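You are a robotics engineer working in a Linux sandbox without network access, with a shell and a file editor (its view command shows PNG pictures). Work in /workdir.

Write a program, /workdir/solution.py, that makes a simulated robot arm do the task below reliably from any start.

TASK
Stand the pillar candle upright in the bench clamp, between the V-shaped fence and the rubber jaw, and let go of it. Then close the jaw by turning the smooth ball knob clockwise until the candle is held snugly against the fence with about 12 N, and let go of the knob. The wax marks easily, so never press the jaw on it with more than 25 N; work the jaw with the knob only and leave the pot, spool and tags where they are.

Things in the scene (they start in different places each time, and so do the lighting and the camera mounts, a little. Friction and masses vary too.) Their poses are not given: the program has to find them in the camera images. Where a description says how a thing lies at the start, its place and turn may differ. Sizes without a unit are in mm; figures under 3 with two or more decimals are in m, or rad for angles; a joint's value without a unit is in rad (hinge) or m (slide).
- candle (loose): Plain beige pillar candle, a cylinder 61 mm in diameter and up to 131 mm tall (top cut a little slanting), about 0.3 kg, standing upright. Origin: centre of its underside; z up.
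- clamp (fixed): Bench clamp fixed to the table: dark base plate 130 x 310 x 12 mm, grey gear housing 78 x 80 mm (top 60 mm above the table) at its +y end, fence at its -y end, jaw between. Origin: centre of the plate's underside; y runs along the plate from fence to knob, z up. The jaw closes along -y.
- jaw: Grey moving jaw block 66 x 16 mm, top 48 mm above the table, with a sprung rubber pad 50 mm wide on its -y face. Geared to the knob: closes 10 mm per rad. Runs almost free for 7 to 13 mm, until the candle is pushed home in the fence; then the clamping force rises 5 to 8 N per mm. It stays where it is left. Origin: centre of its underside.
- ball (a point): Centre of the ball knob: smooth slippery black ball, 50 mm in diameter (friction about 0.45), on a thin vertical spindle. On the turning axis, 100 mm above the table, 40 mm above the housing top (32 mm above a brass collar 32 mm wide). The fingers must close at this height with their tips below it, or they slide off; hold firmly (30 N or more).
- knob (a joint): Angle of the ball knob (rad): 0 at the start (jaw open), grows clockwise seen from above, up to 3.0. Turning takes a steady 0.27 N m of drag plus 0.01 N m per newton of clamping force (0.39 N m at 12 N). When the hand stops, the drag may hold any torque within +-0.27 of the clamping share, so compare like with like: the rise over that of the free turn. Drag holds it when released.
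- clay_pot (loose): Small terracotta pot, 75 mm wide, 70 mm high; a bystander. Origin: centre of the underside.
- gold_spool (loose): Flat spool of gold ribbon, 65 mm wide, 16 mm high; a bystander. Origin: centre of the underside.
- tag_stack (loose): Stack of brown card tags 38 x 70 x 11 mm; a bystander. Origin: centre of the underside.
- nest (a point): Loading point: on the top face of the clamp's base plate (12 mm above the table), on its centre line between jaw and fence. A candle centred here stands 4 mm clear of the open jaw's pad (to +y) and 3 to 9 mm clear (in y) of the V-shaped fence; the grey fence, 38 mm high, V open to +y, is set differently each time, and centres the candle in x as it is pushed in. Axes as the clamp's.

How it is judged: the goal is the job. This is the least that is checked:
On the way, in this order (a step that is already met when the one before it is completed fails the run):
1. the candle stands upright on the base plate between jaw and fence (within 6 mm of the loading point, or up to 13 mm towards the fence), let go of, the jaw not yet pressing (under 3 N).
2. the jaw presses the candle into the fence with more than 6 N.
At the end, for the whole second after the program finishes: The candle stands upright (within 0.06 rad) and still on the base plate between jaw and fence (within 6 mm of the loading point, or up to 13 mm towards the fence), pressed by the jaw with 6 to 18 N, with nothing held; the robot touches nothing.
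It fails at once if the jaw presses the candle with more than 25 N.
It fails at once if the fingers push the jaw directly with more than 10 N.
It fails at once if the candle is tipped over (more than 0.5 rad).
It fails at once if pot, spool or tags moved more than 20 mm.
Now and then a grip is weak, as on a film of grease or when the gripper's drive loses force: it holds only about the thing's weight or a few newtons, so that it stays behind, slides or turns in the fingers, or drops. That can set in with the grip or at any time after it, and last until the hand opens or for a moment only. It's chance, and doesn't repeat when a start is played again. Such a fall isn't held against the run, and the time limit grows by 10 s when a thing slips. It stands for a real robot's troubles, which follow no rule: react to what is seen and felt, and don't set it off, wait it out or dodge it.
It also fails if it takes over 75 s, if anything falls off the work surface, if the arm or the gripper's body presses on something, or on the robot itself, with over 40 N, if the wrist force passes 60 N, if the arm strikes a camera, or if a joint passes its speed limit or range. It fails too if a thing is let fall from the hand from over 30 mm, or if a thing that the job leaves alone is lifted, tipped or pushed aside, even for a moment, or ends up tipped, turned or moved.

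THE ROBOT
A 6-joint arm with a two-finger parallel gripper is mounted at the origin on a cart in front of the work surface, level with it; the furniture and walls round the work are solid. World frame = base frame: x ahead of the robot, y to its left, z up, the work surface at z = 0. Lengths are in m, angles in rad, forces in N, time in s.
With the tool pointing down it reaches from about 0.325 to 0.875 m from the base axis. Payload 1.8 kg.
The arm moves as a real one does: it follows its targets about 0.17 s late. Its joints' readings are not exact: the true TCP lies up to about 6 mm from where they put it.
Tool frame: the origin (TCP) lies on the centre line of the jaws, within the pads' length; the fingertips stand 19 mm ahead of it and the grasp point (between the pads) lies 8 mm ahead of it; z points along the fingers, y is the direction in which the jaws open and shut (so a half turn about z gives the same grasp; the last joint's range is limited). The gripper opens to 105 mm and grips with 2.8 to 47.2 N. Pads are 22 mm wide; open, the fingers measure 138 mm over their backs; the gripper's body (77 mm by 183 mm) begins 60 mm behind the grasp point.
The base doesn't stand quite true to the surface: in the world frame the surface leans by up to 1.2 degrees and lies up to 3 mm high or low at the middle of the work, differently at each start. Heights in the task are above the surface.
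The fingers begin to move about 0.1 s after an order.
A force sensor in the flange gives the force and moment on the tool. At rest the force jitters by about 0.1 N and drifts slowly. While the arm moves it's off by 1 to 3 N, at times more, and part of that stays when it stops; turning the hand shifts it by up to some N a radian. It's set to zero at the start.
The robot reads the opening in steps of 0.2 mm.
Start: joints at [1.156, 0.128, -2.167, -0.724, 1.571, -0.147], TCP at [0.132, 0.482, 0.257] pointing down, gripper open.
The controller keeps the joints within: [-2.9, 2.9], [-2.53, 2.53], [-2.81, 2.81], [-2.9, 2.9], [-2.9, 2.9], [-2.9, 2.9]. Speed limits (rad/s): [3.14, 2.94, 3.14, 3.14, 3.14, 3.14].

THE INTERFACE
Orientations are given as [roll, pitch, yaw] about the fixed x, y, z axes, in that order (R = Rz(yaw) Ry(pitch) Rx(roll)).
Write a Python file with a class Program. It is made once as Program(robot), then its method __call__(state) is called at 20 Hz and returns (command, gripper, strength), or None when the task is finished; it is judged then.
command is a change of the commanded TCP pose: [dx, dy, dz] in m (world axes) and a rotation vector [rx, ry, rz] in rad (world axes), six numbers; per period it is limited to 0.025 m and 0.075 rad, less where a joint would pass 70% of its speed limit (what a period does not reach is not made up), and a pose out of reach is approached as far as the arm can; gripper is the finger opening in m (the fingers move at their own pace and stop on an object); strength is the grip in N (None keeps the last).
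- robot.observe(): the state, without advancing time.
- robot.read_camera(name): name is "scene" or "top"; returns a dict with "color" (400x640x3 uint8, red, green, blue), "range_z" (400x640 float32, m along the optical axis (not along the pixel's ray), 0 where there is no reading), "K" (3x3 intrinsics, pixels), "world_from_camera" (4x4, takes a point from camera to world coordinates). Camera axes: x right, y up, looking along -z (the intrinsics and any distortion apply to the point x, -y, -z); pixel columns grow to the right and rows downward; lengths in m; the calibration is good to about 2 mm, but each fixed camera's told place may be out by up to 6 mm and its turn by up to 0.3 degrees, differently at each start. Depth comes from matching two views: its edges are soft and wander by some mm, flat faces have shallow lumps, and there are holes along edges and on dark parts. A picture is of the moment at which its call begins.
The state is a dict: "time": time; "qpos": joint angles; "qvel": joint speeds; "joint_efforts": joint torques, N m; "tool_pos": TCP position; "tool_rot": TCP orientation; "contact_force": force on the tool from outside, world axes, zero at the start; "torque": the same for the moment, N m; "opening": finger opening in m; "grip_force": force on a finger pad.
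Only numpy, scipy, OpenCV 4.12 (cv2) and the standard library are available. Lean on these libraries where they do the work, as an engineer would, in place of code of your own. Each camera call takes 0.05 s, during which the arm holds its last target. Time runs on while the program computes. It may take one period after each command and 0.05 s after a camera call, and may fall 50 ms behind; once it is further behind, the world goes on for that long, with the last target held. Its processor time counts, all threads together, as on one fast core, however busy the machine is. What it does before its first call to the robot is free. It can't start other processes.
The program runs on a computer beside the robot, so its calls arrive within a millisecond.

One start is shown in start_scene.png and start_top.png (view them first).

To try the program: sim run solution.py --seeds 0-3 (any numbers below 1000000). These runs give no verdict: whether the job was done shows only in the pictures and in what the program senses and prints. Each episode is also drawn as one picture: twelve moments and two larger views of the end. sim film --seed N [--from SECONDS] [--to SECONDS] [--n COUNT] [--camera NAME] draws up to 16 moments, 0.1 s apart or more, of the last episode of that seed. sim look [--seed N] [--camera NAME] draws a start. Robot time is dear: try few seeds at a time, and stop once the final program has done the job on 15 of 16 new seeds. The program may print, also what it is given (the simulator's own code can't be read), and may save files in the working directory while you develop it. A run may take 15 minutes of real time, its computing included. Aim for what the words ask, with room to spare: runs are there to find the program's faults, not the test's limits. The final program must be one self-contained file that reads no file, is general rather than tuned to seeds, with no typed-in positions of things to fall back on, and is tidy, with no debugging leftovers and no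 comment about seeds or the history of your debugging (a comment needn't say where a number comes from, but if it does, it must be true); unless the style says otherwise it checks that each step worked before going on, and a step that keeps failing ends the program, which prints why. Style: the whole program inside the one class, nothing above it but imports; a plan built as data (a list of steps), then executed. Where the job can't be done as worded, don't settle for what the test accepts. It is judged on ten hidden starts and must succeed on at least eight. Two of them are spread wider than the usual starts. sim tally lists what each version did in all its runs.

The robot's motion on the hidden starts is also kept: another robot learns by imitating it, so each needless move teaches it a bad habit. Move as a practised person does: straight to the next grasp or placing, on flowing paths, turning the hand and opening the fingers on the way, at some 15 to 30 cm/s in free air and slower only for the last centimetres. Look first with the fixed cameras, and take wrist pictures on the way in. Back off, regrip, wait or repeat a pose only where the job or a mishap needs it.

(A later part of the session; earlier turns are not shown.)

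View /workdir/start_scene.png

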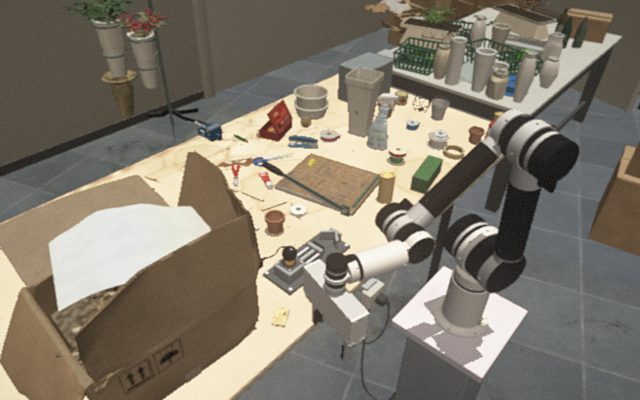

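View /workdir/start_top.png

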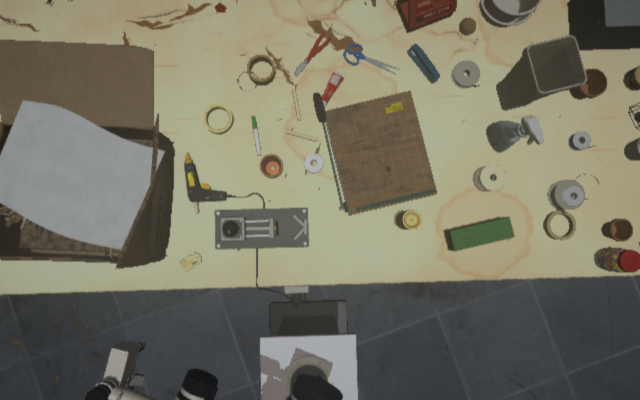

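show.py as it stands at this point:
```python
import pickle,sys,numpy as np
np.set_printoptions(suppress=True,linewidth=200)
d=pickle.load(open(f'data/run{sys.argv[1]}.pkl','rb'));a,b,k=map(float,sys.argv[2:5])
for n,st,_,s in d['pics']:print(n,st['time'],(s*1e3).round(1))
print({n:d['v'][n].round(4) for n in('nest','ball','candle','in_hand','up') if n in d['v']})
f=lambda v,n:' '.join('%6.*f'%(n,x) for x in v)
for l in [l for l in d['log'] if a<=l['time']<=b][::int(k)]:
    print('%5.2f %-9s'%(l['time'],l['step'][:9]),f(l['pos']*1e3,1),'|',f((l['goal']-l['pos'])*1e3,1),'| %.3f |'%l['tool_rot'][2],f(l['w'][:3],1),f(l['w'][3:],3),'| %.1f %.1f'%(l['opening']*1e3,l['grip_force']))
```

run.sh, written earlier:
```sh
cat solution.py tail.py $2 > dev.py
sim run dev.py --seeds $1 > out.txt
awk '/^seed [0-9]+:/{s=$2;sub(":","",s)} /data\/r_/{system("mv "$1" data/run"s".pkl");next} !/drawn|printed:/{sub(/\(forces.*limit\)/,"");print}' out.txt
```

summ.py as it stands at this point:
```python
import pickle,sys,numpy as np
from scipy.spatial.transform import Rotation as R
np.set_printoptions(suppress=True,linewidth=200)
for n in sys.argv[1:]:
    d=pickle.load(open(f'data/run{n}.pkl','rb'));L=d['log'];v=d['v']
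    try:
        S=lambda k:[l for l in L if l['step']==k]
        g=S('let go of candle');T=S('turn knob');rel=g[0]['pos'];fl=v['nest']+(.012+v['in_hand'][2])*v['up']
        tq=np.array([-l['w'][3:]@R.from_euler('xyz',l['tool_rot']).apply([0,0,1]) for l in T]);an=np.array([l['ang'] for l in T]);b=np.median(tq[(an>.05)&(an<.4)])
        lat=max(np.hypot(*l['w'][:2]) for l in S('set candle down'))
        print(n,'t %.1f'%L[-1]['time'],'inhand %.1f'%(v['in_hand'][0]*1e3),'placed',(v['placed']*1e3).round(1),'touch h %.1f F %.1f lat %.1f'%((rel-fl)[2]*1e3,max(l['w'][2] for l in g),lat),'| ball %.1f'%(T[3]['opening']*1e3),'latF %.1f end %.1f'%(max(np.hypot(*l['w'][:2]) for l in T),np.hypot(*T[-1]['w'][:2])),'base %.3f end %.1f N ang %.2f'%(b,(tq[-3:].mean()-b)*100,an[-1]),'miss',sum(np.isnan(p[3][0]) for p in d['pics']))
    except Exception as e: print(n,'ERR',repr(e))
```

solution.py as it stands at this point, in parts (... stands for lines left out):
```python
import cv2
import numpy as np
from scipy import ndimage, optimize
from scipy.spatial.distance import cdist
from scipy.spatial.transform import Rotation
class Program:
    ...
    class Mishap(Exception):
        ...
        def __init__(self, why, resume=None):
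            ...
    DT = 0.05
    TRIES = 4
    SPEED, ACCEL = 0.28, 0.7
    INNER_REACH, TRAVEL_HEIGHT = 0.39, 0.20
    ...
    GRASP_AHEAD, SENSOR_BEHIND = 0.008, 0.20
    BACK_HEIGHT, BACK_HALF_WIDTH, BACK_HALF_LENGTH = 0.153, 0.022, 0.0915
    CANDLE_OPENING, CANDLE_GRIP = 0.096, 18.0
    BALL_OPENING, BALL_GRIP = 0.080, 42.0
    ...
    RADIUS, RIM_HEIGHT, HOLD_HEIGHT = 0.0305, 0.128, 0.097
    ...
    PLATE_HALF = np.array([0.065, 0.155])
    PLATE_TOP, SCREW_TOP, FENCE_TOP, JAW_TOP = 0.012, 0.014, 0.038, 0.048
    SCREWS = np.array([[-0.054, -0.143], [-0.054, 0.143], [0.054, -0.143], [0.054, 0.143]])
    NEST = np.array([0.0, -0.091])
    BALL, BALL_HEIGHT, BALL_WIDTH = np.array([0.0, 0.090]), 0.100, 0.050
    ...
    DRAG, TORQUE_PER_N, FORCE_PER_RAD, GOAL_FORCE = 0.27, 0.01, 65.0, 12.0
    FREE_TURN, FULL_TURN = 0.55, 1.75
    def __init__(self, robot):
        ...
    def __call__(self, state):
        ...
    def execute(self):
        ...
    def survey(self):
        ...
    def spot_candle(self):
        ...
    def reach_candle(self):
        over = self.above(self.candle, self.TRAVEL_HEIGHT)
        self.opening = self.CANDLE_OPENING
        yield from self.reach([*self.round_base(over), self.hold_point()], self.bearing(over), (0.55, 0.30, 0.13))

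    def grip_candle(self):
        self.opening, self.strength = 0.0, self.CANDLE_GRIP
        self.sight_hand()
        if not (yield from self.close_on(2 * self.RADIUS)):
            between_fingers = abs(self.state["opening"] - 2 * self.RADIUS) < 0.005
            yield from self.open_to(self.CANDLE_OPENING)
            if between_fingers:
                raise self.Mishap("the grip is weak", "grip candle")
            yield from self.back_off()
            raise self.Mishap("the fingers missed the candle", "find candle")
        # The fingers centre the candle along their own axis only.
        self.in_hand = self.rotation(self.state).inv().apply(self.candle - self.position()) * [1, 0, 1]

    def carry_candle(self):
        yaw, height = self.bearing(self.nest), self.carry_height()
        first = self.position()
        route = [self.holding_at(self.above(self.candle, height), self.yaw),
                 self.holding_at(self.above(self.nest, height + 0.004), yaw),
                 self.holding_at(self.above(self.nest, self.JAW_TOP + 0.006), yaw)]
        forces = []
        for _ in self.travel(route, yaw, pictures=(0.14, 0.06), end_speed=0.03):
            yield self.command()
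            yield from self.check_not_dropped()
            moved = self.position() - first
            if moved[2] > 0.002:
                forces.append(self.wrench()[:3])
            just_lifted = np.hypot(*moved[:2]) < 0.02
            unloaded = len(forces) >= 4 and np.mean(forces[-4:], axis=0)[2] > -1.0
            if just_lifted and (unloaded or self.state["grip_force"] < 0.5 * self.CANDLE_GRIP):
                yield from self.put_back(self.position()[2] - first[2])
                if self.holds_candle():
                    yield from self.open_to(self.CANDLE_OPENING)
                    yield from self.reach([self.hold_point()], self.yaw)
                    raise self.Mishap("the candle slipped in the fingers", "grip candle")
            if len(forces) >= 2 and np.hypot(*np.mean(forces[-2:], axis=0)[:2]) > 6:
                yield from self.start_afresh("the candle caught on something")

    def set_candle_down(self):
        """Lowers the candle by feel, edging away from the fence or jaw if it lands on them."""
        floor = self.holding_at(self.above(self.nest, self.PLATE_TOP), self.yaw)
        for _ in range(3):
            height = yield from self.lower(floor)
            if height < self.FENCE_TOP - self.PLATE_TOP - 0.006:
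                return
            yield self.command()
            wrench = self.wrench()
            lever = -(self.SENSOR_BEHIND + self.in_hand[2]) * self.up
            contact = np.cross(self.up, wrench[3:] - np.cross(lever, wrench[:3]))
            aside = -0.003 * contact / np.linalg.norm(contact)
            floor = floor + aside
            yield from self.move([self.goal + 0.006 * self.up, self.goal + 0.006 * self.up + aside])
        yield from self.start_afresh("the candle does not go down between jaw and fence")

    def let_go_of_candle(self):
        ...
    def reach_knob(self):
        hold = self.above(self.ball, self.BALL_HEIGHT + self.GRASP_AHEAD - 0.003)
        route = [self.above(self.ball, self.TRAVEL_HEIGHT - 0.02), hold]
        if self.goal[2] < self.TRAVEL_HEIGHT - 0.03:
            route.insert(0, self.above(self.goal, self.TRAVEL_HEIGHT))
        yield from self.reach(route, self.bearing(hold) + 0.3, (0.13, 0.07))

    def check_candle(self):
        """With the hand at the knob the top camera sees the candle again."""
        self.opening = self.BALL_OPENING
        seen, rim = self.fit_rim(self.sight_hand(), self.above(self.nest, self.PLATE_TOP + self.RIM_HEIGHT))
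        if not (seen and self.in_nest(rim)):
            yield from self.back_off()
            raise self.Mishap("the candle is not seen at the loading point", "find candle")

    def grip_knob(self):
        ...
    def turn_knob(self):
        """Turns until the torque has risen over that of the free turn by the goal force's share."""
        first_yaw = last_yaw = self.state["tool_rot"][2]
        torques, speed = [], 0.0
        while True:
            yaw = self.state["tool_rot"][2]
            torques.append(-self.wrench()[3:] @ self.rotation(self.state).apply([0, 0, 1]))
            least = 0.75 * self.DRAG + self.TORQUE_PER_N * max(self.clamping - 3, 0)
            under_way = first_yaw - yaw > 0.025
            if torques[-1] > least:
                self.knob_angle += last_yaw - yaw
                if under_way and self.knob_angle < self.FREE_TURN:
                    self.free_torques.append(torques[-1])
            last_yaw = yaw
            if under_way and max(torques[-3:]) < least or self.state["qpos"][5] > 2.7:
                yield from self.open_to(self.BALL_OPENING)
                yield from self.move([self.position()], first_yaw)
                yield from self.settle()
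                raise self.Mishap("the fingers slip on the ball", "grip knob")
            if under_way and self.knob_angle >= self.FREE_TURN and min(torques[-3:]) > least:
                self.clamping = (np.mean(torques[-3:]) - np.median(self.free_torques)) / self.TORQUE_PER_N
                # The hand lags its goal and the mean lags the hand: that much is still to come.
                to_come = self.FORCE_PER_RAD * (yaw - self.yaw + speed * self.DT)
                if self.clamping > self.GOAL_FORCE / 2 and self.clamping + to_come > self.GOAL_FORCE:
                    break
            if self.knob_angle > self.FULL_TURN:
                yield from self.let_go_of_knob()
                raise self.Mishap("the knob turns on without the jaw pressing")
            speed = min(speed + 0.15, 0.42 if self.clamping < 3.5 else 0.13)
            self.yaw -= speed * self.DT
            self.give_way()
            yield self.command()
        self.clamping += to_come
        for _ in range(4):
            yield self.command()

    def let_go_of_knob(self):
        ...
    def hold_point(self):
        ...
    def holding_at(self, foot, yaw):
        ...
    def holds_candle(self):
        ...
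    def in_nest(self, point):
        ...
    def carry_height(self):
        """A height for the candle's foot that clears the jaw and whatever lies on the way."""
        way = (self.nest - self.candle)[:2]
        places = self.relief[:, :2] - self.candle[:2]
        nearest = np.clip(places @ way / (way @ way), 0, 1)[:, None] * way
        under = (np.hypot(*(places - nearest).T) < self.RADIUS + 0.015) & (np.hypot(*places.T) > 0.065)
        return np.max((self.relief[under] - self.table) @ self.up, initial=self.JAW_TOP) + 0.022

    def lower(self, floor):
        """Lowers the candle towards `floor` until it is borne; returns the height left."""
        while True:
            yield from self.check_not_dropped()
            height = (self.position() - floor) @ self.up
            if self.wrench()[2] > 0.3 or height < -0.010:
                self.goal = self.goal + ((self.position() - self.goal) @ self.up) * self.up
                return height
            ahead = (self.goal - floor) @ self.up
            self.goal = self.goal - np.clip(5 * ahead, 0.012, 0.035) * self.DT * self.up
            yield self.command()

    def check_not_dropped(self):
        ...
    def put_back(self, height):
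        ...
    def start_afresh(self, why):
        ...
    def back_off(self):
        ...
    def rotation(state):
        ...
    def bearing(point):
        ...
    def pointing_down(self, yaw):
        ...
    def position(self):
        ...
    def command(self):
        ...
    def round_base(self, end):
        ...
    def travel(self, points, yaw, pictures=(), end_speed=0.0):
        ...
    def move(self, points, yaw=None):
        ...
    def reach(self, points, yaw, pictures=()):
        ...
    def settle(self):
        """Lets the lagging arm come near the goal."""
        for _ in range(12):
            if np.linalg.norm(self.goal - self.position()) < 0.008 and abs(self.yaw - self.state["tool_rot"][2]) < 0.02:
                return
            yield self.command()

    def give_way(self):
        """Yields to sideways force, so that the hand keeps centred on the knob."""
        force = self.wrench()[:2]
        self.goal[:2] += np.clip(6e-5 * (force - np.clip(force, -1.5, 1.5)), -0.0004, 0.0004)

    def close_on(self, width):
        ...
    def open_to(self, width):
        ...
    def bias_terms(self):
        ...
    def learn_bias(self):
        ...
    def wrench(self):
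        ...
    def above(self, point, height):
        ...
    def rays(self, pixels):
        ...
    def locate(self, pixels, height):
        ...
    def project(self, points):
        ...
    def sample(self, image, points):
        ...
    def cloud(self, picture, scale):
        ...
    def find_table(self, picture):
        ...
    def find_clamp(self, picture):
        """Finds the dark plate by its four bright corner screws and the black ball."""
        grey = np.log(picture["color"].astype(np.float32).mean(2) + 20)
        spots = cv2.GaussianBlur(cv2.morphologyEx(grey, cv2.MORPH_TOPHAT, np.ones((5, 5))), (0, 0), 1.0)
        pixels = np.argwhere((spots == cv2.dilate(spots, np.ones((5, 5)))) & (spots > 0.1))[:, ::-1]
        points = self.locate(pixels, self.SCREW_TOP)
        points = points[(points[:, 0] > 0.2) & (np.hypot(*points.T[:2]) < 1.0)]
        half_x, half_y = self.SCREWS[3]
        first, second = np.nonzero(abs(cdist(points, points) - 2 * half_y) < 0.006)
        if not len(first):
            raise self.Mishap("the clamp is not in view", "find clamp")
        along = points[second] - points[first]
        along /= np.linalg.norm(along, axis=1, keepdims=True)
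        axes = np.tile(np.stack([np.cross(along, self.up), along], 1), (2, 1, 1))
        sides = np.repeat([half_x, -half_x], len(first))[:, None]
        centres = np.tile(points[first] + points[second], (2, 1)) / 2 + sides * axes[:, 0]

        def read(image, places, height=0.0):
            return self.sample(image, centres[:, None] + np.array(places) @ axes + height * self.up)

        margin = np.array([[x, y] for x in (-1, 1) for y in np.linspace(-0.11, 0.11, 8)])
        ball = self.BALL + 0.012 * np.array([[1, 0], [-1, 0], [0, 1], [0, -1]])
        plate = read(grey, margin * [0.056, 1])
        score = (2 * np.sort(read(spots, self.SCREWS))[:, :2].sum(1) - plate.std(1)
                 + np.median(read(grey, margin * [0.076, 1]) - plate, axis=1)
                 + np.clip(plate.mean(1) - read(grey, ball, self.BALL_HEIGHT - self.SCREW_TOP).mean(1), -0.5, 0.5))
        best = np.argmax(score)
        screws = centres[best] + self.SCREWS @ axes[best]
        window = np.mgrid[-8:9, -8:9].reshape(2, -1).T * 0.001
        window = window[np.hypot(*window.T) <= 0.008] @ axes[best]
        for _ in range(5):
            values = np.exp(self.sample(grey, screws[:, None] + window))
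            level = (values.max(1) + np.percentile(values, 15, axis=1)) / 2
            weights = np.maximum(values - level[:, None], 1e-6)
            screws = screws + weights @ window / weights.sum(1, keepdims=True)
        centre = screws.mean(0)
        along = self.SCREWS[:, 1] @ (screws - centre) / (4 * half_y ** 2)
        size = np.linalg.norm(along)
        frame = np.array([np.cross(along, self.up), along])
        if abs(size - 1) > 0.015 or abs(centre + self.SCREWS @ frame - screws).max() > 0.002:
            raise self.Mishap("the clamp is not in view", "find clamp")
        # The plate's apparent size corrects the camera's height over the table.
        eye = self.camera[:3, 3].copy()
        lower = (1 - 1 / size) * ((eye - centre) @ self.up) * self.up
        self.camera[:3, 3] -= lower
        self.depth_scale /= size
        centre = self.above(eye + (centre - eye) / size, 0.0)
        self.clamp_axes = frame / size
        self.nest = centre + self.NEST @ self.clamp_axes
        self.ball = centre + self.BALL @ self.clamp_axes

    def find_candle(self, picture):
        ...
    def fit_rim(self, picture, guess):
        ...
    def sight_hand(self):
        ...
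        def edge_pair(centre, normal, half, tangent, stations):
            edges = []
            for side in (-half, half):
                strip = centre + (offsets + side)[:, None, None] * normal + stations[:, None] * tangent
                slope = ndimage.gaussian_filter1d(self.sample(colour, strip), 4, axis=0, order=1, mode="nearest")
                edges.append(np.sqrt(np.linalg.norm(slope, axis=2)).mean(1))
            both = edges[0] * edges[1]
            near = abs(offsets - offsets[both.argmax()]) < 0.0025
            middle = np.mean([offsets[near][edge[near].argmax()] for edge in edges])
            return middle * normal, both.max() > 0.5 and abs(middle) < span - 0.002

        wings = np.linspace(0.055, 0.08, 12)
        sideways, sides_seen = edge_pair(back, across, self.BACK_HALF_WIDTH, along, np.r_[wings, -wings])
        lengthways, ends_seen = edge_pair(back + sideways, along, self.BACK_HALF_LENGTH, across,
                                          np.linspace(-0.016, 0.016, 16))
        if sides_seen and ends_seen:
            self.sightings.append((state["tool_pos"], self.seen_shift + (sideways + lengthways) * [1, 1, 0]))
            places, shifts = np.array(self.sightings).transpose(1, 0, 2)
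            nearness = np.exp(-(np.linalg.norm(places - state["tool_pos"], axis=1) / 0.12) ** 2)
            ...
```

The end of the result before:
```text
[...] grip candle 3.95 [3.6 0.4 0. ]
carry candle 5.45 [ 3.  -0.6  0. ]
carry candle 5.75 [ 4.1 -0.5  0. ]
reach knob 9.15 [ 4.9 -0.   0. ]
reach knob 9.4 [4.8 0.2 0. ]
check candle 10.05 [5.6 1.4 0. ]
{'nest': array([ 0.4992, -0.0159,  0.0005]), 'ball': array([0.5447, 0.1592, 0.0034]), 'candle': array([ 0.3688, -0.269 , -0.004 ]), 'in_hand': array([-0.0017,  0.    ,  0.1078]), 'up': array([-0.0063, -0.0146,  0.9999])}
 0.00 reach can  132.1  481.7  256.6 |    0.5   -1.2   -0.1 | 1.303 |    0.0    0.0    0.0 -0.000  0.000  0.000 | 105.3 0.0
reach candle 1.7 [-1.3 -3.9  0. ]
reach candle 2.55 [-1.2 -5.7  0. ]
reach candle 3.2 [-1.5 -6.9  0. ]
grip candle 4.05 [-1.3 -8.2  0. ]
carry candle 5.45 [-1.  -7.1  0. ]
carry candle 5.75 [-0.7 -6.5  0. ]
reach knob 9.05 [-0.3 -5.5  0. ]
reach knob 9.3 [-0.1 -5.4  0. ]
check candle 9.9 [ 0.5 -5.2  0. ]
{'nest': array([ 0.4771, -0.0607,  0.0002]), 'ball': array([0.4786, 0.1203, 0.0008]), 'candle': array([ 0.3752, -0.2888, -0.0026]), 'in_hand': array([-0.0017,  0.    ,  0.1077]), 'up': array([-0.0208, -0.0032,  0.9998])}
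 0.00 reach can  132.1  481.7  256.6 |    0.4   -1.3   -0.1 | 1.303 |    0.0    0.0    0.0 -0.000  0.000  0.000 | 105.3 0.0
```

```bash
cd /workdir; python3 show.py 0 3.9 5.2 1 | tail -n +11;  python3 show.py 0 7.6 8.7 2 | tail -n +11; python3 show.py 0 10.1 12 1 | tail -n +11; python3 show.py 3 9.8 14.5 2 | tail -n +11
python3 - <<'E'
import pickle,numpy as np
from scipy.spatial.transform import Rotation as R
np.set_printoptions(suppress=True,linewidth=200)
for n in range(4):
    d=pickle.load(open(f'data/run{n}.pkl','rb'));L=d['log'];v=d['v']
    for k in('carry candle','let go of candle','reach knob','turn knob'):
        l=[l for l in L if l['step']==k][0];r=R.from_euler('xyz',l['tool_rot'])
        print(n,k,((-r.apply([0,0,1])-v['up'])*1e3).round(1),(v['clamp_axes']@(l['pos']+r.apply(v['in_hand'])-v['nest'])*1e3).round(1))
E
```

```text
 3.90 reach can  496.5 -364.5  184.9 |    7.5  -17.6  -37.8 | -0.648 |    0.6   -0.9   -0.5 -0.052 -0.023  0.002 | 96.1 0.0
 3.95 reach can  498.1 -369.5  176.7 |    5.9  -12.5  -40.7 | -0.649 |    0.0    0.4   -0.7 -0.037  0.004  0.004 | 96.1 0.0
 4.00 reach can  499.9 -373.5  169.1 |    4.2   -8.4  -43.4 | -0.649 |   -0.7    0.6   -0.2 -0.033 -0.015  0.002 | 96.1 0.0
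 4.05 reach can  501.3 -376.2  161.2 |    2.8   -5.6  -43.9 | -0.650 |    0.3   -0.1    0.2 -0.026 -0.016  0.004 | 96.1 0.0
 4.10 reach can  502.3 -377.9  152.6 |    1.8   -3.8  -42.0 | -0.650 |    0.1   -0.3   -0.2  0.008  0.010 -0.012 | 96.1 0.0
 4.15 reach can  503.6 -379.4  144.0 |    0.5   -2.3  -38.3 | -0.650 |   -0.1    0.1   -0.3 -0.000 -0.006 -0.001 | 96.1 0.0
 4.20 reach can  504.7 -380.5  135.6 |   -0.6   -1.1  -33.0 | -0.649 |    0.5   -0.2    0.5  0.001 -0.005 -0.001 | 96.1 0.0
 4.25 reach can  505.5 -381.3  127.8 |   -1.4   -0.3  -26.6 | -0.649 |    0.3   -0.2    0.1 -0.000 -0.030 -0.003 | 96.1 0.0
 4.30 reach can  506.1 -381.8  121.2 |   -1.9    0.3  -20.4 | -0.649 |    0.3    0.1   -0.3  0.003 -0.001 -0.004 | 96.1 0.0
 4.35 reach can  506.2 -382.0  115.7 |   -2.0    0.4  -14.9 | -0.649 |    0.2   -0.4   -0.9 -0.021 -0.012  0.003 | 96.1 0.0
 4.40 reach can  505.9 -381.7  111.1 |   -1.7    0.1  -10.3 | -0.649 |   -0.6    0.6   -0.4  0.000  0.006  0.005 | 96.1 0.0
 4.45 grip cand  505.4 -381.6  108.0 |   -1.3    0.1   -7.2 | -0.649 |    0.3    0.6   -0.8  0.002 -0.014  0.007 | 96.1 0.0
 4.55 grip cand  505.2 -381.7  105.3 |   -1.0    0.1   -4.4 | -0.649 |    0.3    0.6    0.1  0.013 -0.004 -0.018 | 96.1 0.0
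 4.60 grip cand  505.1 -381.8  104.8 |   -1.0    0.2   -4.0 | -0.649 |    0.2    0.5    0.0  0.000 -0.009  0.005 | 96.1 0.0
 4.65 grip cand  505.1 -381.9  104.6 |   -0.9    0.3   -3.7 | -0.649 |    0.2    0.5    0.0 -0.004 -0.001  0.000 | 91.9 0.0
 4.70 grip cand  505.0 -381.9  104.2 |   -0.8    0.3   -3.4 | -0.649 |   -0.2    0.5    0.2 -0.000 -0.000 -0.003 | 84.2 0.0
 4.75 grip cand  504.8 -381.8  103.8 |   -0.7    0.2   -3.0 | -0.649 |   -0.0   -0.1    0.5 -0.004 -0.005 -0.006 | 75.4 0.0
 4.80 grip cand  504.7 -381.7  103.4 |   -0.6    0.1   -2.6 | -0.649 |    0.1    0.4   -0.3  0.005 -0.020  0.004 | 65.9 0.0
 4.85 carry can  504.7 -381.7  103.2 |   -0.6    0.1   -1.1 | -0.649 |    0.2    0.7    2.4  0.116 -0.000  0.004 | 61.1 18.0
 4.90 carry can  504.8 -381.8  103.2 |   -0.6    0.1    1.2 | -0.649 |   -0.1    1.2    3.8  0.268 -0.051  0.013 | 61.1 18.0
 4.95 carry can  504.8 -381.8  103.2 |   -0.6    0.1    5.5 | -0.649 |   -0.2    1.2    4.1  0.294 -0.038  0.016 | 61.1 18.0
 5.00 carry can  504.8 -381.8  103.2 |   -0.5   -0.1   11.6 | -0.649 |   -0.5    1.1    4.4  0.288 -0.043  0.007 | 61.1 18.0
 5.05 carry can  504.8 -381.8  103.2 |   -0.4   -0.2   19.5 | -0.647 |   -0.4    0.7    3.9  0.241 -0.053  0.009 | 61.1 18.0
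 5.10 carry can  504.2 -381.3  103.2 |    0.2   -0.9   28.7 | -0.642 |    1.2   -1.2    0.1 -0.246 -0.273 -0.007 | 61.1 18.0
 5.15 carry can  502.6 -379.8  103.8 |    1.8   -2.4   36.1 | -0.636 |   -1.4    0.3   -5.8  0.047  0.056  0.005 | 61.1 18.0
 5.20 carry can  501.5 -378.7  107.6 |    2.9   -2.2   39.1 | -0.628 |   -0.2   -0.1   -6.0  0.015 -0.002  0.001 | 61.1 18.0
 7.60 set candl  470.8  -68.6  140.9 |   -0.2   -0.4   -8.1 | -0.142 |    0.0    0.1   -3.1  0.028 -0.022 -0.006 | 61.1 18.0
 7.70 set candl  470.8  -68.6  137.4 |   -0.2   -0.4   -8.1 | -0.142 |   -0.2   -0.0   -3.1 -0.001 -0.008 -0.002 | 61.1 18.0
 7.80 set candl  470.8  -68.5  133.9 |   -0.2   -0.5   -8.1 | -0.142 |    0.2    0.3   -2.9  0.007 -0.010 -0.005 | 61.1 18.0
 7.90 set candl  470.8  -68.5  130.4 |   -0.2   -0.4   -7.7 | -0.142 |   -0.2    0.3   -2.8 -0.001 -0.017 -0.011 | 61.1 18.0
 8.00 set candl  470.8  -68.4  126.9 |   -0.2   -0.5   -5.9 | -0.142 |   -0.4   -0.2   -2.9 -0.006 -0.001 -0.002 | 61.1 18.0
 8.10 set candl  470.6  -68.3  123.7 |   -0.1   -0.6   -4.0 | -0.142 |    0.3    0.3   -2.8  0.005 -0.013  0.005 | 61.1 18.0
 8.20 set candl  470.6  -68.3  121.8 |   -0.0   -0.6   -3.2 | -0.142 |   -0.1   -0.2   -3.0  0.005  0.012 -0.013 | 61.1 18.0
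 8.30 set candl  470.8  -68.3  120.8 |   -0.2   -0.5   -3.4 | -0.142 |    0.1   -0.3   -3.0  0.003  0.006  0.006 | 61.1 18.0
 8.40 let go of  470.9  -68.4  119.8 |   -0.4   -0.5   -0.0 | -0.142 |   -1.7   -0.6    1.0  0.016  0.178 -0.002 | 61.1 18.0
 8.50 let go of  471.7  -68.6  119.8 |   -1.1   -0.3    0.0 | -0.142 |   -1.5    0.2    7.7  0.300  0.342  0.044 | 61.1 18.0
 8.60 let go of  471.6  -68.6  119.7 |   -1.0   -0.3    0.2 | -0.142 |   -0.2   -0.4    0.2 -0.008  0.019  0.004 | 72.8 0.0
 8.70 reach kno  471.4  -68.5  119.4 |   -0.8   -0.4    3.9 | -0.142 |   -0.1   -0.4    0.4 -0.007 -0.009  0.009 | 90.2 0.0
10.10 reach kno  516.5   97.3  160.4 |    5.7    7.1  -36.9 | 0.463 |    0.8    0.2    0.9  0.057 -0.026 -0.002 | 96.1 0.0
10.15 reach kno  517.8  100.6  153.2 |    4.4    3.8  -36.6 | 0.476 |    0.1    1.0   -0.3  0.046 -0.003  0.007 | 96.1 0.0
10.20 reach kno  519.7  102.7  145.9 |    2.6    1.9  -34.3 | 0.484 |   -0.4    0.5   -0.1  0.014 -0.006  0.006 | 96.1 0.0
10.25 reach kno  521.4  103.8  138.4 |    0.9    0.7  -30.1 | 0.489 |   -1.0    0.2    0.6  0.011  0.001  0.004 | 96.1 0.0
10.30 reach kno  522.8  104.4  131.1 |   -0.5    0.2  -24.1 | 0.492 |    0.7   -0.5    0.8  0.018 -0.041  0.006 | 96.1 0.0
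10.35 reach kno  523.0  104.7  124.0 |   -0.7   -0.1  -17.5 | 0.493 |    0.2   -1.0   -0.5  0.004 -0.029 -0.002 | 96.1 0.0
10.40 reach kno  522.6  104.8  118.0 |   -0.3   -0.2  -11.5 | 0.494 |   -0.3    0.3   -0.3  0.002  0.001 -0.000 | 96.1 0.0
10.45 grip knob  522.6  104.8  113.9 |   -0.2   -0.3   -7.4 | 0.495 |   -0.1    0.4   -0.8  0.011 -0.010 -0.000 | 96.1 0.0
10.55 grip knob  523.0  104.9  110.4 |   -0.7   -0.3   -3.9 | 0.496 |    0.2   -0.1    0.2  0.013 -0.004  0.004 | 96.1 0.0
10.60 grip knob  523.2  104.9  109.9 |   -0.9   -0.3   -3.4 | 0.496 |    0.5   -0.2    0.6  0.004 -0.018  0.013 | 96.1 0.0
10.65 grip knob  523.4  105.0  109.8 |   -1.1   -0.4   -3.3 | 0.496 |    0.2   -0.2    0.6  0.005  0.006 -0.004 | 91.9 0.0
10.70 grip knob  523.4  105.0  109.7 |   -1.1   -0.4   -3.2 | 0.497 |    0.4   -0.2    0.5 -0.004 -0.012  0.001 | 84.2 0.0
10.75 grip knob  523.4  105.0  109.5 |   -1.1   -0.5   -3.0 | 0.497 |   -0.3   -0.1    0.5  0.007 -0.004  0.012 | 75.4 0.0
10.80 grip knob  523.2  105.0  109.2 |   -0.9   -0.5   -2.7 | 0.497 |   -0.1   -0.3    0.3  0.016 -0.012 -0.003 | 65.9 0.0
10.85 grip knob  523.1  105.1  108.9 |   -0.8   -0.5   -2.4 | 0.497 |   -0.1   -0.2    0.3  0.018 -0.005 -0.006 | 56.5 0.0
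10.90 turn knob  523.0  105.1  108.6 |   -0.7   -0.5   -2.1 | 0.497 |   -0.7   -1.0    3.1 -0.140  0.211  0.008 | 49.0 42.0
10.95 turn knob  523.0  105.1  108.5 |   -1.0   -0.5   -2.0 | 0.497 |   -5.3   -1.6    7.7 -0.212  0.997 -0.002 | 49.0 42.0
11.00 turn knob  523.1  105.1  108.5 |   -1.3   -0.5   -2.0 | 0.497 |   -6.4   -1.6    8.9 -0.205  1.254 -0.003 | 49.0 42.0
11.05 turn knob  523.1  105.1  108.5 |   -1.6   -0.5   -2.0 | 0.496 |   -6.5   -1.7    9.0 -0.247  1.256  0.240 | 49.0 42.0
11.10 turn knob  523.0  105.1  108.5 |   -1.7   -0.6   -2.0 | 0.487 |   -3.1   -2.4    7.3 -0.280  0.566  0.281 | 49.0 42.0
11.15 turn knob  523.0  105.0  108.6 |   -1.6   -0.6   -2.1 | 0.473 |   -0.0   -1.9    3.7 -0.290 -0.040  0.283 | 49.0 42.0
11.20 turn knob  522.9  105.0  108.6 |   -1.5   -0.5   -2.1 | 0.457 |    2.3   -1.9    1.8 -0.366 -0.468  0.272 | 49.0 42.0
11.25 turn knob  522.9  105.0  108.6 |   -1.3   -0.6   -2.1 | 0.438 |    4.2   -2.5    0.5 -0.448 -0.780  0.272 | 49.0 42.0
11.30 turn knob  522.9  105.0  108.6 |   -1.1   -0.7   -2.1 | 0.419 |    5.0   -3.3   -0.3 -0.557 -0.968  0.271 | 49.0 42.0
11.35 turn knob  523.0  104.9  108.6 |   -0.9   -0.8   -2.1 | 0.399 |    5.3   -3.5   -1.0 -0.673 -1.042  0.266 | 49.0 42.0
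11.40 turn knob  523.0  104.9  108.6 |   -0.7   -0.9   -2.1 | 0.378 |    5.9   -4.3   -1.0 -0.804 -1.128  0.267 | 49.0 42.0
11.45 turn knob  523.0  104.9  108.6 |   -0.4   -1.1   -2.1 | 0.358 |    6.2   -4.7   -1.8 -0.930 -1.184  0.271 | 49.0 42.0
11.50 turn knob  523.0  104.9  108.6 |   -0.1   -1.2   -2.1 | 0.337 |    6.4   -4.1   -2.4 -0.851 -1.227  0.246 | 49.0 42.0
11.55 turn knob  523.0  104.8  108.6 |    0.2   -1.4   -2.1 | 0.317 |    7.1   -4.2   -1.7 -0.957 -1.290  0.256 | 49.0 42.0
11.60 turn knob  523.0  104.8  108.6 |    0.5   -1.6   -2.1 | 0.296 |    6.7   -5.1   -1.7 -1.085 -1.345  0.274 | 49.0 42.0
11.65 turn knob  523.0  104.8  108.6 |    0.9   -1.7   -2.1 | 0.275 |    7.4   -4.3   -1.4 -0.967 -1.365  0.271 | 49.0 42.0
11.70 turn knob  523.0  104.7  108.6 |    1.1   -1.9   -2.1 | 0.255 |    5.8   -5.6    2.4 -1.133 -1.147  0.255 | 49.0 42.0
11.75 turn knob  523.0  104.7  108.5 |    1.3   -2.1   -2.0 | 0.234 |    4.5   -5.6    8.3 -1.053 -0.819  0.248 | 49.0 42.0
11.80 turn knob  523.0  104.7  108.5 |    1.4   -2.3   -2.0 | 0.213 |    4.3   -5.3    9.4 -1.193 -0.804  0.265 | 49.0 42.0
11.85 turn knob  523.0  104.7  108.5 |    1.6   -2.5   -2.0 | 0.193 |    3.9   -5.3    9.3 -1.092 -0.816  0.261 | 49.0 42.0
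11.90 turn knob  523.0  104.6  108.5 |    1.8   -2.7   -2.0 | 0.172 |    4.8   -5.7    8.8 -1.219 -0.821  0.264 | 49.0 42.0
11.95 turn knob  523.1  104.6  108.5 |    2.0   -3.0   -2.0 | 0.152 |    5.1   -6.1    8.6 -1.306 -0.841  0.268 | 49.0 42.0
12.00 turn knob  523.1  104.6  108.5 |    2.1   -3.2   -2.0 | 0.131 |    4.5   -5.7    8.7 -1.262 -0.840  0.266 | 49.0 42.0
 9.80 reach kno  476.8  120.7  123.5 |   -0.4   -0.7  -17.7 | 0.542 |   -0.3    0.3   -0.1 -0.000 -0.011 -0.003 | 96.1 0.0
 9.90 grip knob  476.4  120.7  113.0 |    0.1   -0.7   -7.2 | 0.544 |   -0.1   -0.3   -0.1  0.001  0.010 -0.001 | 96.1 0.0
10.05 grip knob  477.3  120.7  109.3 |   -0.9   -0.7   -3.5 | 0.545 |   -0.1    0.3   -0.3  0.013 -0.015  0.004 | 96.1 0.0
10.15 grip knob  477.6  120.7  109.2 |   -1.1   -0.7   -3.4 | 0.546 |    0.0    0.1   -0.1  0.012  0.005  0.006 | 84.2 0.0
10.25 grip knob  477.4  120.6  108.6 |   -0.9   -0.6   -2.8 | 0.546 |   -0.2   -0.1   -0.3  0.005  0.014 -0.015 | 65.9 0.0
10.35 turn knob  476.6  121.8  107.8 |   -0.6   -1.4   -2.0 | 0.548 |  -13.5    8.8   14.2  1.779  2.434  0.159 | 48.8 42.0
10.45 turn knob  476.5  121.9  107.9 |   -1.2   -1.4   -2.1 | 0.549 |   -7.8    2.6   10.2  0.730  1.522  0.028 | 48.8 42.0
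10.55 turn knob  476.4  121.9  107.9 |   -1.5   -1.2   -2.1 | 0.537 |   -2.8    2.6    5.6  0.713  0.609  0.299 | 48.8 42.0
10.65 turn knob  476.3  121.9  108.0 |   -1.4   -1.1   -2.2 | 0.507 |    2.8    2.5   -1.1  0.695 -0.494  0.284 | 48.8 42.0
10.75 turn knob  476.3  121.9  108.0 |   -0.8   -1.0   -2.2 | 0.469 |    6.1    2.4   -3.5  0.683 -0.958  0.283 | 48.8 42.0
10.85 turn knob  476.3  121.9  108.0 |   -0.3   -0.9   -2.2 | 0.428 |    6.7    2.3   -3.5  0.623 -1.039  0.284 | 48.8 42.0
10.95 turn knob  476.3  121.9  108.0 |    0.3   -0.8   -2.2 | 0.386 |    6.5    2.4   -4.0  0.587 -1.130  0.292 | 48.8 42.0
11.05 turn knob  476.3  121.9  108.0 |    1.0   -0.8   -2.2 | 0.344 |    6.8    2.1   -3.5  0.561 -1.199  0.280 | 48.8 42.0
11.15 turn knob  476.4  121.9  107.9 |    1.4   -0.7   -2.1 | 0.302 |    4.7    1.2    5.3  0.475 -0.793  0.281 | 48.8 42.0
11.25 turn knob  476.4  121.9  107.9 |    1.7   -0.6   -2.1 | 0.260 |    3.5    2.0    7.3  0.435 -0.761  0.289 | 48.8 42.0
11.35 turn knob  476.4  121.9  107.9 |    2.0   -0.6   -2.1 | 0.218 |    4.1    2.0    7.3  0.433 -0.797  0.282 | 48.8 42.0
11.45 turn knob  476.4  121.8  107.9 |    2.3   -0.5   -2.1 | 0.176 |    3.8    2.1    7.2  0.408 -0.816  0.295 | 48.8 42.0
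11.55 turn knob  476.4  121.8  107.9 |    2.2   -0.5   -2.1 | 0.134 |    0.1    0.8    6.6  0.264 -0.048  0.285 | 48.8 42.0
11.65 turn knob  476.4  121.8  107.9 |    2.2   -0.5   -2.1 | 0.092 |    0.5    0.7    6.4  0.221 -0.091  0.281 | 48.8 42.0
11.75 turn knob  476.4  121.8  107.9 |    2.3   -0.5   -2.1 | 0.050 |    0.4    0.7    6.0  0.183 -0.102  0.284 | 48.8 42.0
11.85 turn knob  476.4  121.8  107.9 |    2.3   -0.5   -2.1 | 0.008 |    0.6    0.9    6.0  0.156 -0.096  0.288 | 48.8 42.0
11.95 turn knob  476.4  121.8  107.9 |    2.3   -0.5   -2.1 | -0.034 |    1.0    1.2    6.1  0.121 -0.098  0.281 | 48.8 42.0
12.05 turn knob  476.4  121.8  107.9 |    2.2   -0.5   -2.1 | -0.076 |    0.2    0.6    6.3  0.098 -0.092  0.285 | 48.8 42.0
12.15 turn knob  476.4  121.7  107.9 |    2.2   -0.4   -2.1 | -0.118 |    0.3    0.8    6.8  0.051 -0.056  0.267 | 48.8 42.0
12.25 turn knob  476.4  121.7  107.9 |    2.3   -0.4   -2.1 | -0.160 |    0.3    0.7    7.1  0.011 -0.025  0.283 | 48.8 42.0
12.35 turn knob  476.4  121.7  107.9 |    2.3   -0.4   -2.1 | -0.202 |    0.3    1.1    7.0 -0.003 -0.003  0.272 | 48.8 42.0
12.45 turn knob  476.4  121.7  107.9 |    2.3   -0.4   -2.1 | -0.244 |    0.1    0.6    7.0 -0.053  0.032  0.281 | 48.8 42.0
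12.55 turn knob  476.4  121.7  107.9 |    2.3   -0.3   -2.1 | -0.286 |   -0.4    0.6    7.4 -0.093  0.102  0.275 | 48.8 42.0
12.65 turn knob  476.4  121.7  107.9 |    2.3   -0.3   -2.1 | -0.328 |   -0.3    0.4    7.4 -0.136  0.153  0.286 | 48.8 42.0
12.75 turn knob  476.4  121.6  107.9 |    2.3   -0.3   -2.1 | -0.370 |   -0.5    0.1    7.7 -0.184  0.235  0.290 | 48.8 42.0
12.85 turn knob  476.4  121.6  107.9 |    2.3   -0.3   -2.1 | -0.412 |   -0.9    0.4    7.7 -0.207  0.311  0.265 | 48.8 42.0
12.95 turn knob  476.4  121.6  107.9 |    2.3   -0.3   -2.1 | -0.454 |   -0.4    0.8    7.9 -0.252  0.390  0.292 | 48.8 42.0
13.05 turn knob  476.4  121.6  107.9 |    2.3   -0.3   -2.1 | -0.496 |   -1.2    0.6    8.6 -0.296  0.484  0.298 | 48.8 42.0
13.15 turn knob  476.4  121.6  107.9 |    2.3   -0.3   -2.1 | -0.537 |   -1.4    0.3    8.8 -0.355  0.595  0.284 | 48.8 42.0
13.25 turn knob  476.4  121.6  107.9 |    2.2   -0.2   -2.1 | -0.572 |   -2.1    0.1    9.3 -0.391  0.680  0.294 | 48.8 42.0
13.35 turn knob  476.3  121.6  107.9 |    2.2   -0.2   -2.1 | -0.605 |   -2.2   -0.1   10.2 -0.413  0.787  0.305 | 48.8 42.0
13.45 turn knob  476.3  121.5  107.9 |    2.0   -0.2   -2.1 | -0.641 |   -2.7    0.1   10.0 -0.467  0.902  0.307 | 48.8 42.0
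13.55 turn knob  476.3  121.5  107.9 |    1.9   -0.2   -2.1 | -0.666 |   -2.8    0.2   10.1 -0.487  0.946  0.324 | 48.8 42.0
13.65 turn knob  476.3  121.5  107.9 |    1.8   -0.2   -2.1 | -0.683 |   -2.3    0.3   10.1 -0.508  0.987  0.333 | 48.8 42.0
13.75 turn knob  476.3  121.5  107.9 |    1.6   -0.2   -2.1 | -0.697 |   -3.3   -0.5   10.9 -0.544  1.035  0.341 | 48.8 42.0
13.85 turn knob  476.3  121.5  107.9 |    1.4   -0.2   -2.1 | -0.711 |   -3.2   -0.8   10.7 -0.566  1.073  0.362 | 48.8 42.0
13.95 turn knob  476.3  121.5  107.9 |    1.3   -0.2   -2.1 | -0.724 |   -3.2   -0.1   10.8 -0.593  1.099  0.372 | 48.8 42.0
14.05 turn knob  476.3  121.5  107.9 |    1.3   -0.2   -2.1 | -0.736 |   -3.4   -0.4   11.0 -0.626  1.122  0.365 | 48.8 42.0
14.15 let go of  476.3  121.5  107.9 |    0.0    0.0    0.0 | -0.741 |   -3.4   -0.4   10.8 -0.633  1.136  0.373 | 48.8 42.0
14.25 let go of  476.3  121.5  107.9 |   -0.0    0.0    0.0 | -0.744 |   -3.1   -0.5   10.6 -0.685  1.106  0.376 | 48.8 42.0
14.35 let go of  475.6  121.6  107.1 |    0.7   -0.1    0.8 | -0.747 |    0.8   -0.5    0.2 -0.019 -0.005  0.003 | 60.7 0.0
14.45 let go of  474.7  121.6  106.2 |    1.5   -0.0    5.2 | -0.748 |    0.3   -0.0    0.1 -0.005 -0.006 -0.004 | 76.4 0.0
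0 carry candle [-3.9  3.   0. ] [ 124.4 -289.1]
0 let go of candle [-2.8  0.5 -0. ] [0.5 0.6]
0 reach knob [-5.4  1.3 -0. ] [1.5 0.6]
0 turn knob [-3.8 -0.9 -0. ] [  0.1 181.2]
1 carry candle [-3.1  4.   0. ] [-122.8 -394.2]
1 let go of candle [-4.5  0.2  0.1] [ 0.9 -2.8]
1 reach knob [-6.4  0.5  0.1] [ 1.6 -3. ]
1 turn knob [-2.1 -3.3  0. ] [ -0.3 181.7]
2 carry candle [-4.7  4.8  0. ] [ -62.4 -277.6]
2 let go of candle [-2.7  0.5 -0. ] [0.5 0.6]
2 reach knob [-5.4  1.  -0. ] [1.5 0.6]
2 turn knob [-3.8  0.6 -0. ] [ -0.2 180.5]
3 carry candle [-4.7  4.4 -0.1] [ -99.8 -228.7]
3 let go of candle [-4.9  1.8 -0.1] [1.4 0.1]
3 reach knob [-4.6  1.7 -0.1] [1.4 0.1]
3 turn knob [-2.9 -5.8 -0.1] [ -1.  182.5]
```

```bash
cd /workdir; cat > edit.py <<'E'
s=open('solution.py').read()
def rep(a,b):
    global s
    assert s.count(a)==1,a
    s=s.replace(a,b)
rep("axis=1) / 0.12) ** 2)","axis=1) / 0.05) ** 2)")
rep('''"""Yields to sideways force, so that the hand keeps centred on the knob."""
        force = self.wrench()[:2]
        self.goal[:2] += np.clip(6e-5 *''','''"""Yields to force, so that the hand keeps centred on the knob."""
        force = self.wrench()[:3]
        self.goal = self.goal + np.clip(5e-5 *''')
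rep('''        yaw, height = self.bearing(self.nest), self.carry_height()
''','''        yaw = np.clip(self.yaw, self.bearing(self.nest) - 0.3, self.bearing(self.nest) + 0.3)
        height = self.carry_height()
''')
rep("pictures=(0.14, 0.06), end_speed","pictures=(0.08, 0.02, 0.006), end_speed")
rep("height = yield from self.lower(floor)","height = yield from self.lower(floor, pictures=(0.046, 0.038))")
rep('''    def lower(self, floor):
        """Lowers the candle towards `floor` until it is borne; returns the height left."""
        while True:''','''    def lower(self, floor, pictures=()):
        """Lowers the candle towards `floor` until it is borne; returns the height left."""
        pictures = list(pictures)
        while True:''')
rep('''            ahead = (self.goal - floor) @ self.up
            self.goal = self.goal - np.clip(5 * ahead, 0.012, 0.035) * self.DT * self.up
''','''            step = np.clip(5 * (self.goal - floor) @ self.up, 0.012, 0.035) * self.DT
            if pictures and height < pictures[0]:
                pictures.pop(0)
                self.sight_hand()
                step *= 2
            self.goal = self.goal - step * self.up
''')
rep('''        self.sight_hand()
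        if not (yield from self.close_on(2''','''        yield self.command()
        self.sight_hand()
        self.sight_hand()
        if not (yield from self.close_on(2''')
rep("(0.55, 0.30, 0.13)","(0.25, 0.11)")
rep("(0.13, 0.07)","(0.09, 0.035)")
rep("for _ in range(4):","for _ in range(5):")
rep("""            if np.linalg.norm(self.goal - self.position()) < 0.008 and abs(self.yaw - self.state["tool_rot"][2]) < 0.02:
""","""            turned = abs(self.yaw - self.state["tool_rot"][2]) < 0.02
            if turned and np.linalg.norm(self.goal - self.position()) < 0.008:
""")
open('solution.py','w').write(s)
s=open('summ.py').read()
rep("(tq[-3:].mean()-b)*100","(np.mean([-l['w'][3:]@R.from_euler('xyz',l['tool_rot']).apply([0,0,1]) for l in S('let go of knob')[:2]])-b)*100")
open('summ.py','w').write(s)
E
python3 edit.py; bash run.sh 4-9; python3 summ.py 4 5 6 7 8 9; for i in 4 5 6; do python3 show.py $i 0 0 1|head -n -2; done
```

```text
seed 4: ran (16.55 s)
  peaks : {'wrist_N': 20.58, 'joint_speed': 0.25}
    Done: the candle is clamped with about 12.4 N.
seed 5: ran (17.15 s)
  peaks : {'wrist_N': 28.85, 'joint_speed': 0.24}
    Done: the candle is clamped with about 12.4 N.
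seed 6: ran (16.95 s)
  peaks : {'wrist_N': 25.76, 'joint_speed': 0.23}
    Done: the candle is clamped with about 12.1 N.
seed 7: ran (26.55 s)
  peaks : {'wrist_N': 25.13, 'joint_speed': 0.26}
    5.7 s, carry candle: the candle slipped in the fingers
    13.8 s, check candle: the candle is not seen at the loading point
    Done: the candle is clamped with about 12.5 N.
seed 8: ran (17.55 s)
  peaks : {'wrist_N': 29.51, 'joint_speed': 0.24}
    Done: the candle is clamped with about 12.5 N.
seed 9: ran (32.4 s)
  peaks : {'wrist_N': 29.36, 'joint_speed': 0.38}
    15.5 s, set candle down: the candle does not go down between jaw and fence
    Done: the candle is clamped with about 13.0 N.
6 run
4 t 15.2 inhand -1.5 placed [1.8 0.6] touch h -0.5 F 9.2 lat 1.0 | ball 49.0 latF 19.4 end 9.0 base 0.277 end 11.1 N ang 1.32 miss 0
5 t 15.8 inhand -1.5 placed [ 3.4 -0.9] touch h 0.6 F 9.7 lat 0.8 | ball 49.0 latF 15.7 end 7.9 base 0.286 end 11.7 N ang 1.36 miss 0
6 t 15.6 inhand -1.9 placed [-3.1  0.5] touch h 0.5 F 8.0 lat 6.6 | ball 49.0 latF 14.8 end 6.7 base 0.283 end 10.0 N ang 1.12 miss 0
7 t 25.1 inhand -2.5 placed [ 2.2 -0.7] touch h 0.2 F 13.3 lat 0.8 | ball 49.0 latF 16.5 end 8.6 base 0.274 end 10.9 N ang 1.02 miss 0
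8 t 16.1 inhand -1.9 placed [ 2.7 -0.7] touch h -0.6 F 8.3 lat 0.9 | ball 49.0 latF 19.1 end 17.9 base 0.287 end 10.2 N ang 1.27 miss 0
9 t 31.0 inhand -2.1 placed [ 0.4 -1.3] touch h 1.4 F 13.3 lat 8.3 | ball 49.0 latF 15.4 end 14.7 base 0.279 end 11.7 N ang 0.93 miss 0
reach candle 2.75 [-6.2  1.9  0. ]
reach candle 3.25 [-6.7  2.5  0. ]
grip candle 4.1 [-7.3  1.9  0. ]
grip candle 4.1 [-7.4  2.   0. ]
carry candle 5.8 [-5.9  1.6  0. ]
carry candle 6.05 [-5.5  1.2  0. ]
carry candle 6.25 [-4.8  1.4  0. ]
set candle down 6.45 [-4.8  1.2  0. ]
set candle down 6.75 [-4.9  1.3  0. ]
reach knob 9.4 [-5.1  1.1  0. ]
reach knob 9.75 [-4.3  1.1  0. ]
check candle 10.15 [-3.9  1.1  0. ]
reach candle 3.15 [-2.5 -0.1  0. ]
reach candle 3.65 [-2.5 -1.4  0. ]
grip candle 4.55 [-2.5 -2.   0. ]
grip candle 4.55 [-2.6 -1.9  0. ]
carry candle 6.45 [-1.3 -0.8  0. ]
carry candle 6.7 [-1.1 -0.3  0. ]
carry candle 6.9 [-0.9 -0.1  0. ]
set candle down 7.15 [-0.8 -0.1  0. ]
set candle down 7.3 [-0.8 -0.2  0. ]
reach knob 9.95 [-0.3 -0.3  0. ]
reach knob 10.3 [0.4 0.1 0. ]
check candle 10.65 [0.7 0.2 0. ]
reach candle 2.95 [-0.5 -3.1  0. ]
reach candle 3.45 [ 0.2 -3.3  0. ]
grip candle 4.3 [ 0.7 -3.9  0. ]
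grip candle 4.3 [ 0.9 -3.9  0. ]
carry candle 6.05 [ 0.6 -3.2  0. ]
carry candle 6.35 [-0.1 -2.8  0. ]
carry candle 6.5 [-0.6 -2.7  0. ]
set candle down 6.7 [-0.5 -2.7  0. ]
set candle down 7.3 [ 0.4 -2.9  0. ]
set candle down 7.75 [ 0. -3.  0.]
reach knob 10.3 [-0.3 -3.5  0. ]
reach knob 10.6 [-0.1 -3.4  0. ]
check candle 11.0 [ 0.8 -3.4  0. ]
```

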